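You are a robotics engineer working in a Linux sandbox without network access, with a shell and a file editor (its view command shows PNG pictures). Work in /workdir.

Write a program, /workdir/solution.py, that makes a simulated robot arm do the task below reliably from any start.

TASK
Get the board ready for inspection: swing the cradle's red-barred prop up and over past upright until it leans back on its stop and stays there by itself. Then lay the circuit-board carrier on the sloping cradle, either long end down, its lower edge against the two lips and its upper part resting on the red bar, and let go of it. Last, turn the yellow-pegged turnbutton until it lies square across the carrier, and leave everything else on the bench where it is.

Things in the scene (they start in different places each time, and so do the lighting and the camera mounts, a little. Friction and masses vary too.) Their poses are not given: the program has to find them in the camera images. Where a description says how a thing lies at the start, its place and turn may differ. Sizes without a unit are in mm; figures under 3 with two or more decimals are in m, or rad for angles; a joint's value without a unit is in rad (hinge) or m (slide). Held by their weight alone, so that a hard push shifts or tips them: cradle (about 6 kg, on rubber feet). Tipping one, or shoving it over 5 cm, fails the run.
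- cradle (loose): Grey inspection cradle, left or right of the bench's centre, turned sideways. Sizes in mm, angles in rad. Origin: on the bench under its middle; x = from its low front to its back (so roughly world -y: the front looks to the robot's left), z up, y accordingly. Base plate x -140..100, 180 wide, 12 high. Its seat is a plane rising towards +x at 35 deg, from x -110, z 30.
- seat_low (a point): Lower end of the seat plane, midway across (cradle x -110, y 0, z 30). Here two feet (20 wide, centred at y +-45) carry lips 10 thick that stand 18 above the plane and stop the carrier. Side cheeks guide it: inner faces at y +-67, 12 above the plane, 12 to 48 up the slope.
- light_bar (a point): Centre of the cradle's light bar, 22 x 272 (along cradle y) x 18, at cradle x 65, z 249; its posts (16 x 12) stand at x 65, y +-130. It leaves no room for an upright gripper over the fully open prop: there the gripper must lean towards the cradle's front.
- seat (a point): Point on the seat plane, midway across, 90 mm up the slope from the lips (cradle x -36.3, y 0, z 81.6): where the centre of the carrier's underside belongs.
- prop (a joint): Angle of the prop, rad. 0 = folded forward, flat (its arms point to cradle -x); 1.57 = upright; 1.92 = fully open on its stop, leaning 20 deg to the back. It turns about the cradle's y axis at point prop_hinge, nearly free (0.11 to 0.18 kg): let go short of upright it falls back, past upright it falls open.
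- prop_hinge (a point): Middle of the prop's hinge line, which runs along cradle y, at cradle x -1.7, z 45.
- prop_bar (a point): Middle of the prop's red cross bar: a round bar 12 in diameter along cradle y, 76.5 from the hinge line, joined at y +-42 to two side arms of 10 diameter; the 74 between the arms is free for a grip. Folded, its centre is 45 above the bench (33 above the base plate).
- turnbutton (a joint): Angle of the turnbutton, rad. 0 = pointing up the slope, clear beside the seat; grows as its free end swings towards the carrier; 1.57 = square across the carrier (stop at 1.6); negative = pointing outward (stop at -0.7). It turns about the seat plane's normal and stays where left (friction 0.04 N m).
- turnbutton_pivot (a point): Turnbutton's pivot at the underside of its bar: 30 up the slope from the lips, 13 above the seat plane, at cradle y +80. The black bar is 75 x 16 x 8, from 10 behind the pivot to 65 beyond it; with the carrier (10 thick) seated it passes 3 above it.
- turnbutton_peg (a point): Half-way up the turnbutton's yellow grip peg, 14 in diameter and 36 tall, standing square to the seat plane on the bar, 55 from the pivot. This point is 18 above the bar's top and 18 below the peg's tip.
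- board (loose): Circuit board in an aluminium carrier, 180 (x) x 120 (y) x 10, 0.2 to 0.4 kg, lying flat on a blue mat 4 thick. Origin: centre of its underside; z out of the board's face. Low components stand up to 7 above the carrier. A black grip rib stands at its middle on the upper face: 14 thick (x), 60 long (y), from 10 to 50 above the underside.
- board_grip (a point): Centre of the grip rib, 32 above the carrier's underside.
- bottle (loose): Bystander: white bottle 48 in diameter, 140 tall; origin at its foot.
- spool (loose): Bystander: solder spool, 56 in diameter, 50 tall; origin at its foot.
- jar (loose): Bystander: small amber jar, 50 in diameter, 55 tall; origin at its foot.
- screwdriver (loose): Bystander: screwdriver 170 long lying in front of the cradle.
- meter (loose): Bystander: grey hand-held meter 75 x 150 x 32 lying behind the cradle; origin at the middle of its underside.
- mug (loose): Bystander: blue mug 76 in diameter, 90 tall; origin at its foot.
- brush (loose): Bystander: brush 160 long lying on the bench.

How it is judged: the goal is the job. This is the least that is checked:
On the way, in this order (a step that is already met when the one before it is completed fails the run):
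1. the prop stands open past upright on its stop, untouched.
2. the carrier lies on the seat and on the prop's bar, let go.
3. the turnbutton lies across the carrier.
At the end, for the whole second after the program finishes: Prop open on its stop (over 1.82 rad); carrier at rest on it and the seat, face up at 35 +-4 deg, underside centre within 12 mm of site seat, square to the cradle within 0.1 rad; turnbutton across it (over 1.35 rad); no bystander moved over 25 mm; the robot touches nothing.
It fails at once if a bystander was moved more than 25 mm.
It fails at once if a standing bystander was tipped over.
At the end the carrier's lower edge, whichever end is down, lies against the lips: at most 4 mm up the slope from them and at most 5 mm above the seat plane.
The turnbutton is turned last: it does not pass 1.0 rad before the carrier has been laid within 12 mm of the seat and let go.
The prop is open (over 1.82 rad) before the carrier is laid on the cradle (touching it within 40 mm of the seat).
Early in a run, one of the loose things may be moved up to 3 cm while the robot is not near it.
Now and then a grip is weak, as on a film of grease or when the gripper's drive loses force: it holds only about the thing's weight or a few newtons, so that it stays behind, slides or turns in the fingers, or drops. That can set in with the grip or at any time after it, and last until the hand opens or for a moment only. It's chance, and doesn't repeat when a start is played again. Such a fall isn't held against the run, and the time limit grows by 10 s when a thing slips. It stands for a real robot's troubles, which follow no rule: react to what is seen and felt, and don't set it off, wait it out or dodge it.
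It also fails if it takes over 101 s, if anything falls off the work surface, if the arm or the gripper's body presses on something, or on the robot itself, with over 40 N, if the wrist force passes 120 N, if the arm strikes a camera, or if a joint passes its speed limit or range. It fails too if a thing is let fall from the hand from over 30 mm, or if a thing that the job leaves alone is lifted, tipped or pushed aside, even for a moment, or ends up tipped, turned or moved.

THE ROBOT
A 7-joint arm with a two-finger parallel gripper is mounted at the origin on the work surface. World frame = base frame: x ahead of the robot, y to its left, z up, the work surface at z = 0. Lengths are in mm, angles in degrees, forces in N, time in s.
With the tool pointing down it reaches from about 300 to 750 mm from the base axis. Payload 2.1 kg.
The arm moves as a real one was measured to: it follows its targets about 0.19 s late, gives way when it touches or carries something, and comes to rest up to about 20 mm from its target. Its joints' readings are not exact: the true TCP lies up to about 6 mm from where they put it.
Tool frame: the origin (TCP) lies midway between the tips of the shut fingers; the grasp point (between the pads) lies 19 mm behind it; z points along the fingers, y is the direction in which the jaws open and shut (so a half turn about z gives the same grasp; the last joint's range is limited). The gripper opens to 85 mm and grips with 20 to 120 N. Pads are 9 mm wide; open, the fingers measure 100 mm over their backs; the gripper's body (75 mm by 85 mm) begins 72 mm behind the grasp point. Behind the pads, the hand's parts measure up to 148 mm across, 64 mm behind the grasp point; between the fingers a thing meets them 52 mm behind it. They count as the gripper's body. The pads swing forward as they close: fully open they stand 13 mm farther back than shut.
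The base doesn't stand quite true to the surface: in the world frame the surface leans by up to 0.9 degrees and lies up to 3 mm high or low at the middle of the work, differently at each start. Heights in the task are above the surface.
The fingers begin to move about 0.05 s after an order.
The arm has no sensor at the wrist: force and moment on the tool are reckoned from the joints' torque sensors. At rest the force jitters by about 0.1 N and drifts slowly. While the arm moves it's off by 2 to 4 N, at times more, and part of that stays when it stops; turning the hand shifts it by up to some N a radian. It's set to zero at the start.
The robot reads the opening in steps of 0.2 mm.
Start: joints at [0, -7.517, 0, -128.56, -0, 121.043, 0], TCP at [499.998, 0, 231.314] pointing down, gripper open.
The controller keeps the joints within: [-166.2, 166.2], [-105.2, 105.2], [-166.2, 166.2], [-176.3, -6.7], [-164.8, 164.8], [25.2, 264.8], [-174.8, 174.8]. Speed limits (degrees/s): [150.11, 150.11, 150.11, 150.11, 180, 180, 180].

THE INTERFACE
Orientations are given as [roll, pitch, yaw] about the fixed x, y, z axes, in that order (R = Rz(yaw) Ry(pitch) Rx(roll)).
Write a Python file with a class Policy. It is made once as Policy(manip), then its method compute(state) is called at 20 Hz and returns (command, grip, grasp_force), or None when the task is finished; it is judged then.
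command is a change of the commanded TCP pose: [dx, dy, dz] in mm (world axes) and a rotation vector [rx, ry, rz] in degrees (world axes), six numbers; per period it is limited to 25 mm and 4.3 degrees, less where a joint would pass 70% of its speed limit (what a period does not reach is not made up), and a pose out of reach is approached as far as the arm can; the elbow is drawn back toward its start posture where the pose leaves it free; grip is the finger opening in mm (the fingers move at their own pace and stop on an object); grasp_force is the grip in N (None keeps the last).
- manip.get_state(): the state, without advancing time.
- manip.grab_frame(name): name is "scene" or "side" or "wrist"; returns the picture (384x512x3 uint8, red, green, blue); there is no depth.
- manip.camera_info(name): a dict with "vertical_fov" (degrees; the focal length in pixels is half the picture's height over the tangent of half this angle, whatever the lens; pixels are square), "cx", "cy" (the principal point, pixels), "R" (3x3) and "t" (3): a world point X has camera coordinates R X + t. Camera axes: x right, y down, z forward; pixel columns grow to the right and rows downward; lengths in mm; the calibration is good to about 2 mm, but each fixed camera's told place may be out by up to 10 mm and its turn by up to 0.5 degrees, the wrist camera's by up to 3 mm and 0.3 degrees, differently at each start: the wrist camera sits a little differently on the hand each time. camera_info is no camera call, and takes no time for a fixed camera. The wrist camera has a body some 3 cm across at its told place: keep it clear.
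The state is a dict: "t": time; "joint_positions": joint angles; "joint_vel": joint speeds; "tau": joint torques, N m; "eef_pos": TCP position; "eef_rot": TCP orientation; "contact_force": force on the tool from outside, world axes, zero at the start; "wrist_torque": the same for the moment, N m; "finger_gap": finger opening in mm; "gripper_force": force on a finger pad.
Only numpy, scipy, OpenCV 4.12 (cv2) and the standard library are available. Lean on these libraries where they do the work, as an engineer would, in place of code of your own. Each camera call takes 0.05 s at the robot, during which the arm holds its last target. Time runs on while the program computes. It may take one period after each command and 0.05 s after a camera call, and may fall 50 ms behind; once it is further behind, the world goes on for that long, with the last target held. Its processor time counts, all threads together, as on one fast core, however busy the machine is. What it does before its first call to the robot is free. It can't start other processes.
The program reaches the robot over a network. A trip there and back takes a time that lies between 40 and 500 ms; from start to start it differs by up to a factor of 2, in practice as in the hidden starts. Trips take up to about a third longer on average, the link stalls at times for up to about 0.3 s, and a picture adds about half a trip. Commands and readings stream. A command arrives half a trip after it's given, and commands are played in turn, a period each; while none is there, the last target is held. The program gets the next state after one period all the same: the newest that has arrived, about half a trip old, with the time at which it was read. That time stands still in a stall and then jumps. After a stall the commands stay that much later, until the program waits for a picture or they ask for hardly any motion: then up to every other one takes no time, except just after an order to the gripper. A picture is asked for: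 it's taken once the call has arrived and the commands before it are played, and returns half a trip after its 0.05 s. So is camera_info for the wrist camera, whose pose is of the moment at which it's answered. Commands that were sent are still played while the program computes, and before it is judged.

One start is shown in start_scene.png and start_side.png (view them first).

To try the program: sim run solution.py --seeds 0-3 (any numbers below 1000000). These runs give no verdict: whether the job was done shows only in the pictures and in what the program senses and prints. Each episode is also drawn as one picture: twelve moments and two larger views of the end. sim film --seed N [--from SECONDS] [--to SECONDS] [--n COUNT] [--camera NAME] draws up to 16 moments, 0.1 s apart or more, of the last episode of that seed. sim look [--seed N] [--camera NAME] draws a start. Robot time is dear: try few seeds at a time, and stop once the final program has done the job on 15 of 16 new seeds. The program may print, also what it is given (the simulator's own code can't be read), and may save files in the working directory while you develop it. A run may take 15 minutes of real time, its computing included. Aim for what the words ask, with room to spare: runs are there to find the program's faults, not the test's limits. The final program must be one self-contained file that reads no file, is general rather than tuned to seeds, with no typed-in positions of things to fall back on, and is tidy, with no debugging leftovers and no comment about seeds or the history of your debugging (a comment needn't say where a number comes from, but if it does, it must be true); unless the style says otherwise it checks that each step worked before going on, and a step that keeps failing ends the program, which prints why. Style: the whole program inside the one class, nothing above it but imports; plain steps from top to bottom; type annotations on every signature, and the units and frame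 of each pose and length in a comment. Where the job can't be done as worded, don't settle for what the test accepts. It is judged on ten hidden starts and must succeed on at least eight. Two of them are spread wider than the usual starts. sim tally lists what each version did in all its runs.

View /workdir/start_scene.png

View /workdir/start_side.png

```bash
cd /workdir; ls -la; sim --help; sim run --help; sim film --help; sim look --help; nproc; python3 -c "import numpy,scipy,cv2;print(numpy.__version__,scipy.__version__,cv2.__version__)"; python3 --version; pip list 2>/dev/null
```

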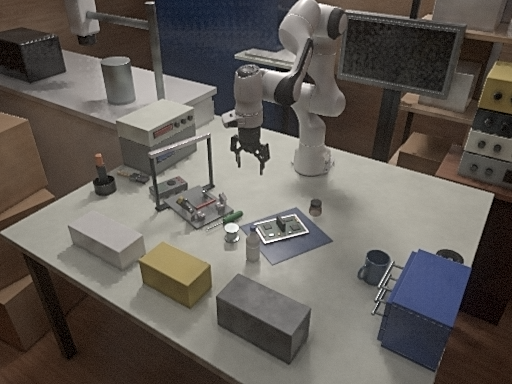

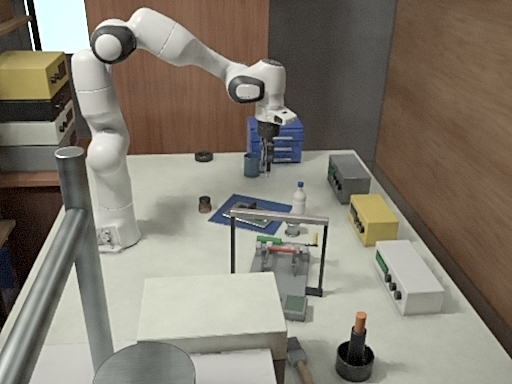

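```text
total 596
drwxr-xr-x  3 agent agent   4096 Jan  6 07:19 .
drwxr-xr-x 23 root  root    4096 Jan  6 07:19 ..
drwxr-xr-x  2 agent agent   4096 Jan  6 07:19 pics
-rw-r--r--  1 agent agent 306941 Jan  1  1970 start_scene.png
-rw-r--r--  1 agent agent 289612 Jan  1  1970 start_side.png
usage: sim [-h] {run,look,film,tally} ...

positional arguments:
  {run,look,film,tally}

options:
  -h, --help            show this help message and exit
usage: sim run [-h] [--seeds SEEDS] [--film] program

positional arguments:
  program

options:
  -h, --help     show this help message and exit
  --seeds SEEDS
  --film
usage: sim film [-h] [--seed SEED] [--from START] [--to STOP] [--n N]
                [--camera CAMERA]

options:
  -h, --help       show this help message and exit
  --seed SEED
  --from START
  --to STOP
  --n N
  --camera CAMERA
usage: sim look [-h] [--seed SEED] [--camera CAMERA]

options:
  -h, --help       show this help message and exit
  --seed SEED
  --camera CAMERA
4
2.3.5 1.16.1 4.12.0
Python 3.13.15
```

```bash
cd /workdir; ls pics; for s in 0 1 2 3; do sim look --seed $s; done; sim look --seed 0 --camera wrist; ls pics; sim tally
```

```text
picture: /workdir/pics/look_1.png
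picture: /workdir/pics/look_2.png
picture: /workdir/pics/look_3.png
picture: /workdir/pics/look_4.png
picture: /workdir/pics/look_5.png
look_1.png
look_2.png
look_3.png
look_4.png
look_5.png
no runs yet
```

View /workdir/pics/look_1.png

View /workdir/pics/look_2.png

View /workdir/pics/look_3.png

View /workdir/pics/look_4.png

View /workdir/pics/look_5.png

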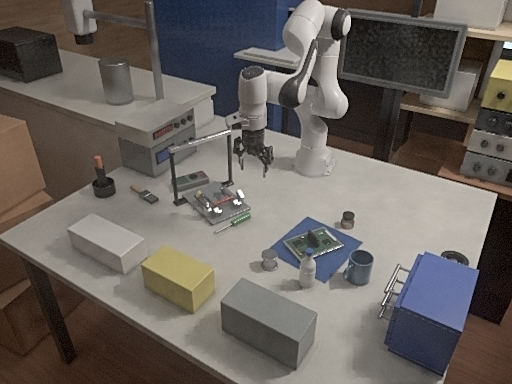

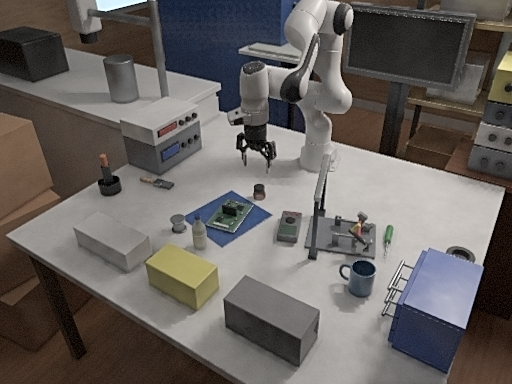

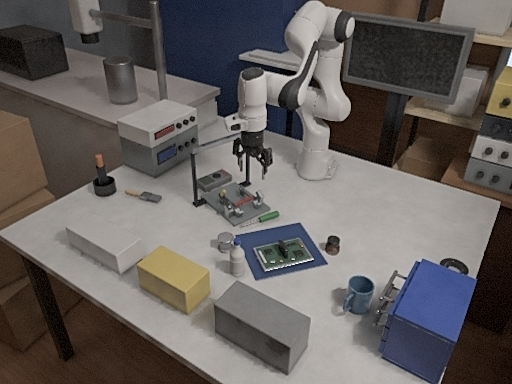

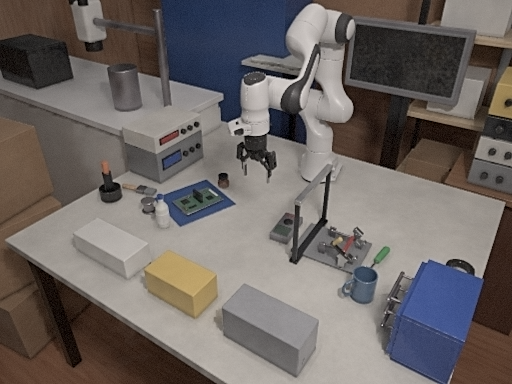

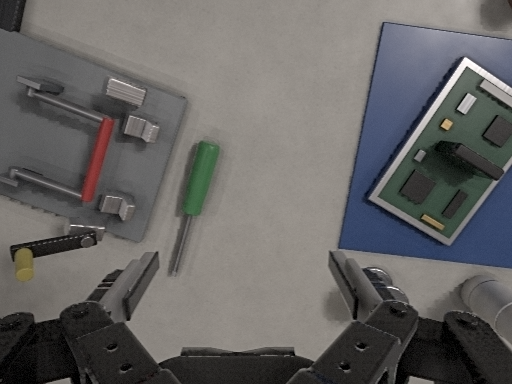

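```bash
cd /workdir; mkdir -p dev data; cat > dev/probe.py <<'E'
import numpy as np, cv2, pickle, time, os
from scipy.spatial.transform import Rotation as Ro
class Policy:
    def __init__(s,m):
        s.m=m; s.g=s.run(); s.D=[]; s.log=[]
    def compute(s,st):
        s.st=st; s.log.append(st)
        try: return next(s.g)
        except StopIteration:
            n=len(os.listdir('/workdir/data'))
            pickle.dump((s.D,s.log),open(f'/workdir/data/probe{n}.pkl','wb')); return None
    def snap(s,n):
        t0=s.m.get_state()['t']
        im=s.m.grab_frame(n); t1=s.m.get_state()['t']; ci=s.m.camera_info(n); st=s.m.get_state()
        s.D.append((n,im,ci,st)); print(n,t0,t1,st['t'],st['eef_pos'],st['eef_rot'],st['contact_force'])
    def run(s):
        print(s.st)
        for n in ('scene','side','wrist'):
            print(s.m.camera_info(n)); s.snap(n)
        p=np.array(s.st['eef_pos'],float)
        for tgt in ([450,0,400],[450,-200,400],[450,200,400]):
            d=np.array(tgt)-p; N=int(np.linalg.norm(d)/10)+6
            u=np.linspace(0,1,N+1); u=u*u*(3-2*u)
            for k in np.diff(u): yield (list(d*k)+[0,0,0],85,None)
            p=np.array(tgt,float)
            for k in range(20):
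                yield ([0]*6,85,None)
                if k%3==0: print(s.st['t'],np.round(s.st['eef_pos'],1))
            s.snap('wrist')
E
sim run dev/probe.py --seeds 0-1
```

```text
seed 0: ran (11.06 s)
  peaks (forces smoothed over 0.04 s; joint_speed as a share of its limit): {'wrist_N': 1.04, 'joint_speed': 0.18}
  printed:
    {'t': 0.0, 'joint_positions': array([-8.26733178e-05, -6.94633029e+00,  1.84443896e-04, -1.28504330e+02,
           -9.10834244e-06,  1.21043206e+02,  1.79858880e-04]), 'joint_vel': array([-0.06114753, -0.03958933, -0.0836515 , -0.0412734 ,  0.01539423,
            0.11744405,  0.02618358]), 'tau': array([-2.69973350e-01, -2.80358584e+01, -3.40302299e-01,  2.39111458e+01,
            6.72702083e-01,  2.62003120e+00, -3.93822377e-04]), 'eef_pos': array([4.99380581e+02, 8.00430274e-04, 2.26781784e+02]), 'eef_rot': array([ 1.79999968e+02,  5.14793421e-01, -7.49526115e-05]), 'contact_force': array([0., 0., 0.]), 'wrist_torque': array([-0.00274562, -0.00177597, -0.00412985]), 'gripper_force': 0.0, 'finger_gap': 85.44200000000001}
    {'vertical_fov': 48.44821973456528, 'cx': 252.2504394334572, 'cy': 188.2095679082715, 'R': array([[-0.53677261,  0.84353137,  0.01816585],
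           [ 0.46279384,  0.3123602 , -0.82961013],
           [-0.70547645, -0.43690495, -0.55804752]]), 't': array([ 259.63102175,  -79.80790597, 1959.0760098 ])}
    scene 0.0 0.1667 0.1667 [4.99382001e+02 1.84766355e-03 2.26781880e+02] [1.79999970e+02 5.14564165e-01 3.38206335e-04] [ 0.13064246 -0.01501022  0.10080048]
    {'vertical_fov': 42.54867383680502, 'cx': 255.10434007823562, 'cy': 194.00530700296846, 'R': array([[ 0.98968928, -0.14216085, -0.01747626],
           [-0.08067366, -0.45244949, -0.88813356],
           [ 0.1183507 ,  0.88038614, -0.45925305]]), 't': array([-468.97978114,  175.28218497, 1722.71569561])}
    side 0.1667 0.4 0.4 [ 4.99382328e+02 -9.51097329e-05  2.26781503e+02] [-1.79999901e+02  5.14564370e-01  1.50047334e-05] [ 0.0389868  -0.07546759  0.14583624]
    {'vertical_fov': 59.23499456017973, 'cx': 251.89788806972228, 'cy': 196.45267310196778, 'R': array([[-3.23310643e-04,  9.99999651e-01,  7.70962595e-04],
           [ 9.68467842e-01,  1.21039489e-04,  2.49138564e-01],
           [ 2.49138384e-01,  8.27201630e-04, -9.68467543e-01]]), 't': array([  -5.2402755 , -514.068476  ,  279.93019597])}
    wrist 0.5083 0.7167 0.8667 [4.99382799e+02 2.12546063e-03 2.26783232e+02] [1.79999960e+02 5.14375045e-01 1.89492722e-04] [-0.01521289 -0.19446553 -0.09307512]
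    2.125 [461.2  -0.  377.8]
    2.2667 [456.9   0.  394. ]
    2.4167 [456.2   0.  399.2]
    2.5667 [456.   -0.  399.1]
    2.725 [455.9   0.  399.1]
    2.8583 [455.9  -0.  399.1]
    3.0167 [455.9   0.  399.1]
    wrist 3.075 3.2917 3.4167 [ 4.55896372e+02 -1.43558117e-03  3.99060006e+02] [ 1.79999888e+02 -4.68865054e-01 -2.54003617e-04] [-0.067905    0.14020838 -1.88365883]
    4.7667 [ 449.7 -177.1  397.5]
    4.925 [ 450.8 -193.9  397.1]
    5.075 [ 452.2 -199.   396.7]
    5.2083 [ 453.  -199.1  396.9]
    5.375 [ 453.3 -198.7  397.4]
    5.5167 [ 453.1 -199.   397.6]
    5.675 [ 452.8 -199.6  397.8]
    wrist 5.725 5.9583 6.0667 [ 452.42423995 -200.42068422  398.10515368] [179.75603276  -0.22364124  -0.7793176 ] [-0.27306179  0.31783712 -0.57676948]
    8.4167 [447.4 182.4 398.4]
    8.5667 [448.4 193.9 397.8]
    8.7167 [449.2 198.1 397.5]
    8.8583 [449.6 198.3 397.8]
    9.0083 [449.6 198.  398.3]
    9.1583 [449.4 198.6 398.6]
    9.3083 [449.  199.3 398.7]
    wrist 9.3667 9.6 9.7 [448.90665768 199.45264608 398.51851899] [-179.47678506    0.58424599    0.88001483] [-1.01012759 -0.54496577  0.08997401]
seed 1: ran (11.22 s)
  peaks (forces smoothed over 0.04 s; joint_speed as a share of its limit): {'wrist_N': 1.01, 'joint_speed': 0.17}
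  printed:
    {'t': 0.0, 'joint_positions': array([ 2.64766752e-05, -6.94417732e+00,  1.97685792e-05, -1.28504390e+02,
            2.04396748e-05,  1.21043540e+02, -4.47498013e-05]), 'joint_vel': array([-0.05598572, -0.00549102,  0.08216998,  0.05708762,  0.04014389,
            0.06149539,  0.01750523]), 'tau': array([-2.67695103e-02, -2.76648529e+01, -5.61771898e-02,  2.40726537e+01,
            7.27897586e-01,  2.66609497e+00, -2.08246937e-03]), 'eef_pos': array([4.99377882e+02, 4.72391894e-04, 2.26763040e+02]), 'eef_rot': array([-1.79999985e+02,  5.16672633e-01,  8.02893578e-05]), 'contact_force': array([0., 0., 0.]), 'wrist_torque': array([ 0.00407538, -0.00932427,  0.00275868]), 'gripper_force': 0.0, 'finger_gap': 85.44200000000001}
    {'vertical_fov': 48.44821973456528, 'cx': 252.2504394334572, 'cy': 188.2095679082715, 'R': array([[-0.55246151,  0.83347528, -0.01025832],
           [ 0.47048615,  0.3016512 , -0.82924624],
           [-0.68806181, -0.46295304, -0.55878926]]), 't': array([ 292.4245113 , -114.70953602, 1948.86676565])}
    scene 0.0 0.1583 0.1583 [4.99375532e+02 3.56897983e-04 2.26760871e+02] [1.79999975e+02 5.17070476e-01 1.65631690e-04] [-0.04592646  0.12481418 -0.02292133]
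    {'vertical_fov': 42.54867383680502, 'cx': 255.10434007823562, 'cy': 194.00530700296846, 'R': array([[ 0.99255806, -0.12001794, -0.02059567],
           [-0.07366485, -0.45711166, -0.88635344],
           [ 0.0969638 ,  0.88127443, -0.46255096]]), 't': array([-460.55045648,  177.64525851, 1729.61327419])}
    side 0.1583 0.4167 0.4167 [ 4.99378121e+02 -9.50972234e-04  2.26762798e+02] [-1.79999990e+02  5.16687910e-01 -1.63212826e-04] [ 0.20545193  0.32759152 -0.1557251 ]
    {'vertical_fov': 59.23499456017973, 'cx': 251.89788806972228, 'cy': 196.45267310196778, 'R': array([[-3.23067694e-04,  9.99999651e-01,  7.70957915e-04],
           [ 9.68476309e-01,  1.20833479e-04,  2.49105648e-01],
           [ 2.49105468e-01,  8.27132463e-04, -9.68476010e-01]]), 't': array([  -5.24124908, -514.05812383,  279.9330301 ])}
    wrist 0.5417 0.7667 0.9 [ 4.99376346e+02 -5.64726510e-04  2.26761657e+02] [-1.79999879e+02  5.17043145e-01 -1.47567597e-04] [-0.06675546 -0.04101773 -0.02818336]
    2.1667 [463.4   0.  370.6]
    2.3083 [457.9  -0.  390.2]
    2.45 [456.2   0.  398.8]
    2.6167 [456.   -0.  399.2]
    2.7667 [455.9  -0.  399.2]
    2.9167 [455.9  -0.  399.2]
    3.0667 [455.9  -0.  399.2]
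    wrist 3.1167 3.3583 3.4833 [ 4.55901801e+02 -9.49651044e-04  3.99218937e+02] [-1.79999932e+02 -4.75462799e-01  7.58073583e-06] [-0.23281054  1.78900605 -0.69728995]
    4.825 [ 449.6 -174.9  397.6]
    4.975 [ 450.4 -192.7  397.2]
    5.1333 [ 452.  -199.1  396.7]
    5.2833 [ 453.  -199.   396.9]
    5.4333 [ 453.3 -198.7  397.4]
    5.5833 [ 453.1 -199.   397.6]
    5.7333 [ 452.8 -199.6  397.8]
    wrist 5.7833 6.0333 6.1833 [ 452.41442265 -200.43747457  398.13140775] [179.75375353  -0.21280093  -0.77941059] [-0.74911245  0.93171648  0.89742032]
    8.5333 [447.3 179.8 398.5]
    8.6833 [448.2 192.6 397.9]
    8.8167 [449.  197.6 397.6]
    8.9833 [449.6 198.3 397.7]
    9.125 [449.7 198.  398.2]
    9.2833 [449.4 198.5 398.6]
    9.425 [449.1 199.2 398.7]
    wrist 9.4833 9.7417 9.8667 [448.93415105 199.47140337 398.51219367] [-179.47522386    0.58569984    0.88101652] [0.14133735 0.46843953 0.34190161]
seed 0 drawn, picture: /workdir/pics/film_2_0.png
seed 1 drawn, picture: /workdir/pics/film_2_1.png
2 run
```

```bash
cd /workdir; ls data; cat > dev/v.py <<'E'
import pickle,sys,cv2,numpy as np,glob
from scipy.spatial.transform import Rotation as Ro
np.set_printoptions(precision=4,suppress=True)
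ims=[]
for f in sorted(glob.glob('data/probe*')):
    D,L=pickle.load(open(f,'rb'))
    row=[]
    for n,im,ci,st in D:
        if n=='wrist':
            Rt=Ro.from_euler('xyz',st['eef_rot'],degrees=True).as_matrix()
            C=-ci['R'].T@ci['t']
            print(Rt.T@(C-st['eef_pos']), (Rt.T@ci['R'].T).ravel())
            row.append(im)
    ims.append(np.hstack(row[1:]))
cv2.imwrite('pics/v.png',np.vstack(ims)[...,::-1])
E
python3 dev/v.py
```

View /workdir/pics/v.png

View /workdir/pics/film_2_0.png

```text
probe0.pkl
probe1.pkl
[ -72.8118   -5.0689 -171.7516] [-0.0003  0.9662  0.2578 -1.     -0.0001 -0.0008 -0.0008 -0.2578  0.9662]
[ -72.8116   -5.0716 -171.7557] [-0.0003  0.9662  0.2578 -1.     -0.0001 -0.0008 -0.0008 -0.2578  0.9662]
[ -72.8107   -5.0698 -171.7502] [-0.0003  0.9662  0.2578 -1.     -0.0001 -0.0008 -0.0008 -0.2578  0.9662]
[ -72.8123   -5.0723 -171.7539] [-0.0003  0.9662  0.2578 -1.     -0.0001 -0.0008 -0.0008 -0.2578  0.9662]
[ -72.8107   -5.0727 -171.7554] [-0.0003  0.9662  0.2578 -1.     -0.0001 -0.0008 -0.0008 -0.2578  0.9662]
[ -72.8107   -5.073  -171.7529] [-0.0003  0.9662  0.2578 -1.     -0.0001 -0.0008 -0.0008 -0.2578  0.9662]
[ -72.8121   -5.0697 -171.7511] [-0.0003  0.9662  0.2578 -1.     -0.0001 -0.0009 -0.0008 -0.2578  0.9662]
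[ -72.8111   -5.0722 -171.7534] [-0.0003  0.9662  0.2578 -1.     -0.0001 -0.0008 -0.0008 -0.2578  0.9662]
```

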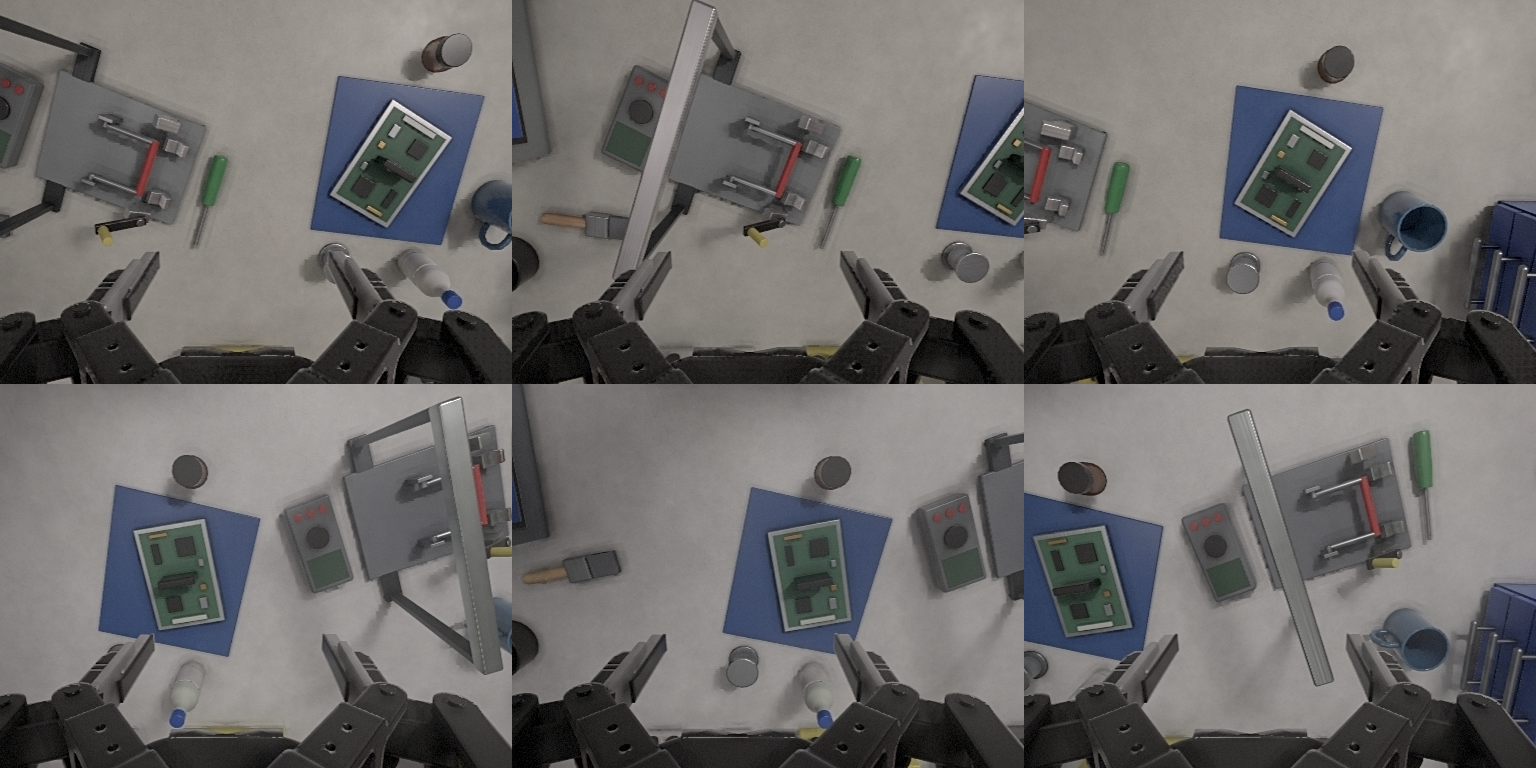

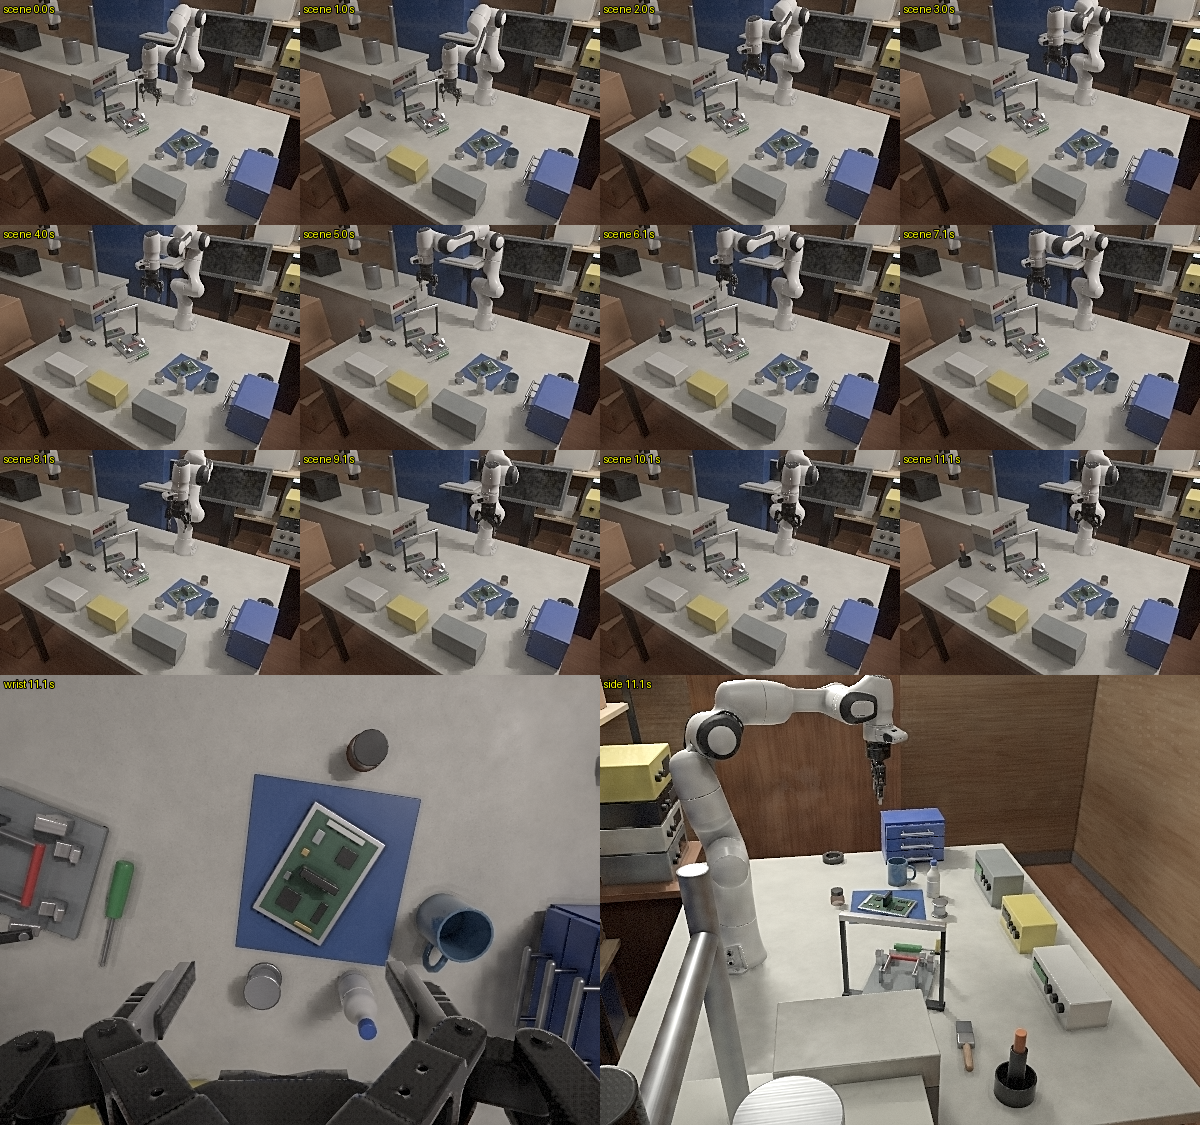

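```bash
cd /workdir; cat > dev/v2.py <<'E'
import pickle,sys,cv2,numpy as np,glob
ims=[]
for f in sorted(glob.glob('data/probe*')):
    D,L=pickle.load(open(f,'rb'))
    W=[d[1] for d in D if d[0]=='wrist']
    for im in (W[1],W[3]):
        f=cv2.GaussianBlur(im.astype(np.float32),(0,0),.7); r,g,b=f[...,0],f[...,1],f[...,2]; s=f.sum(2)+30
        sc=[(r-np.maximum(g,b))/s,(np.minimum(r,g)-b)/s,(g-np.maximum(r,b))/s]
        ims.append(np.hstack([np.clip(x*k,0,255).astype(np.uint8) for x,k in zip(sc,(600,800,1600))]))
cv2.imwrite('pics/v.png',np.vstack(ims))
im=cv2.imread('pics/look_5.png'); cv2.imwrite('pics/v2.png',cv2.resize(im,None,fx=3,fy=3,interpolation=cv2.INTER_CUBIC))
E
python3 dev/v2.py
```

View /workdir/pics/v.png

View /workdir/pics/v2.png

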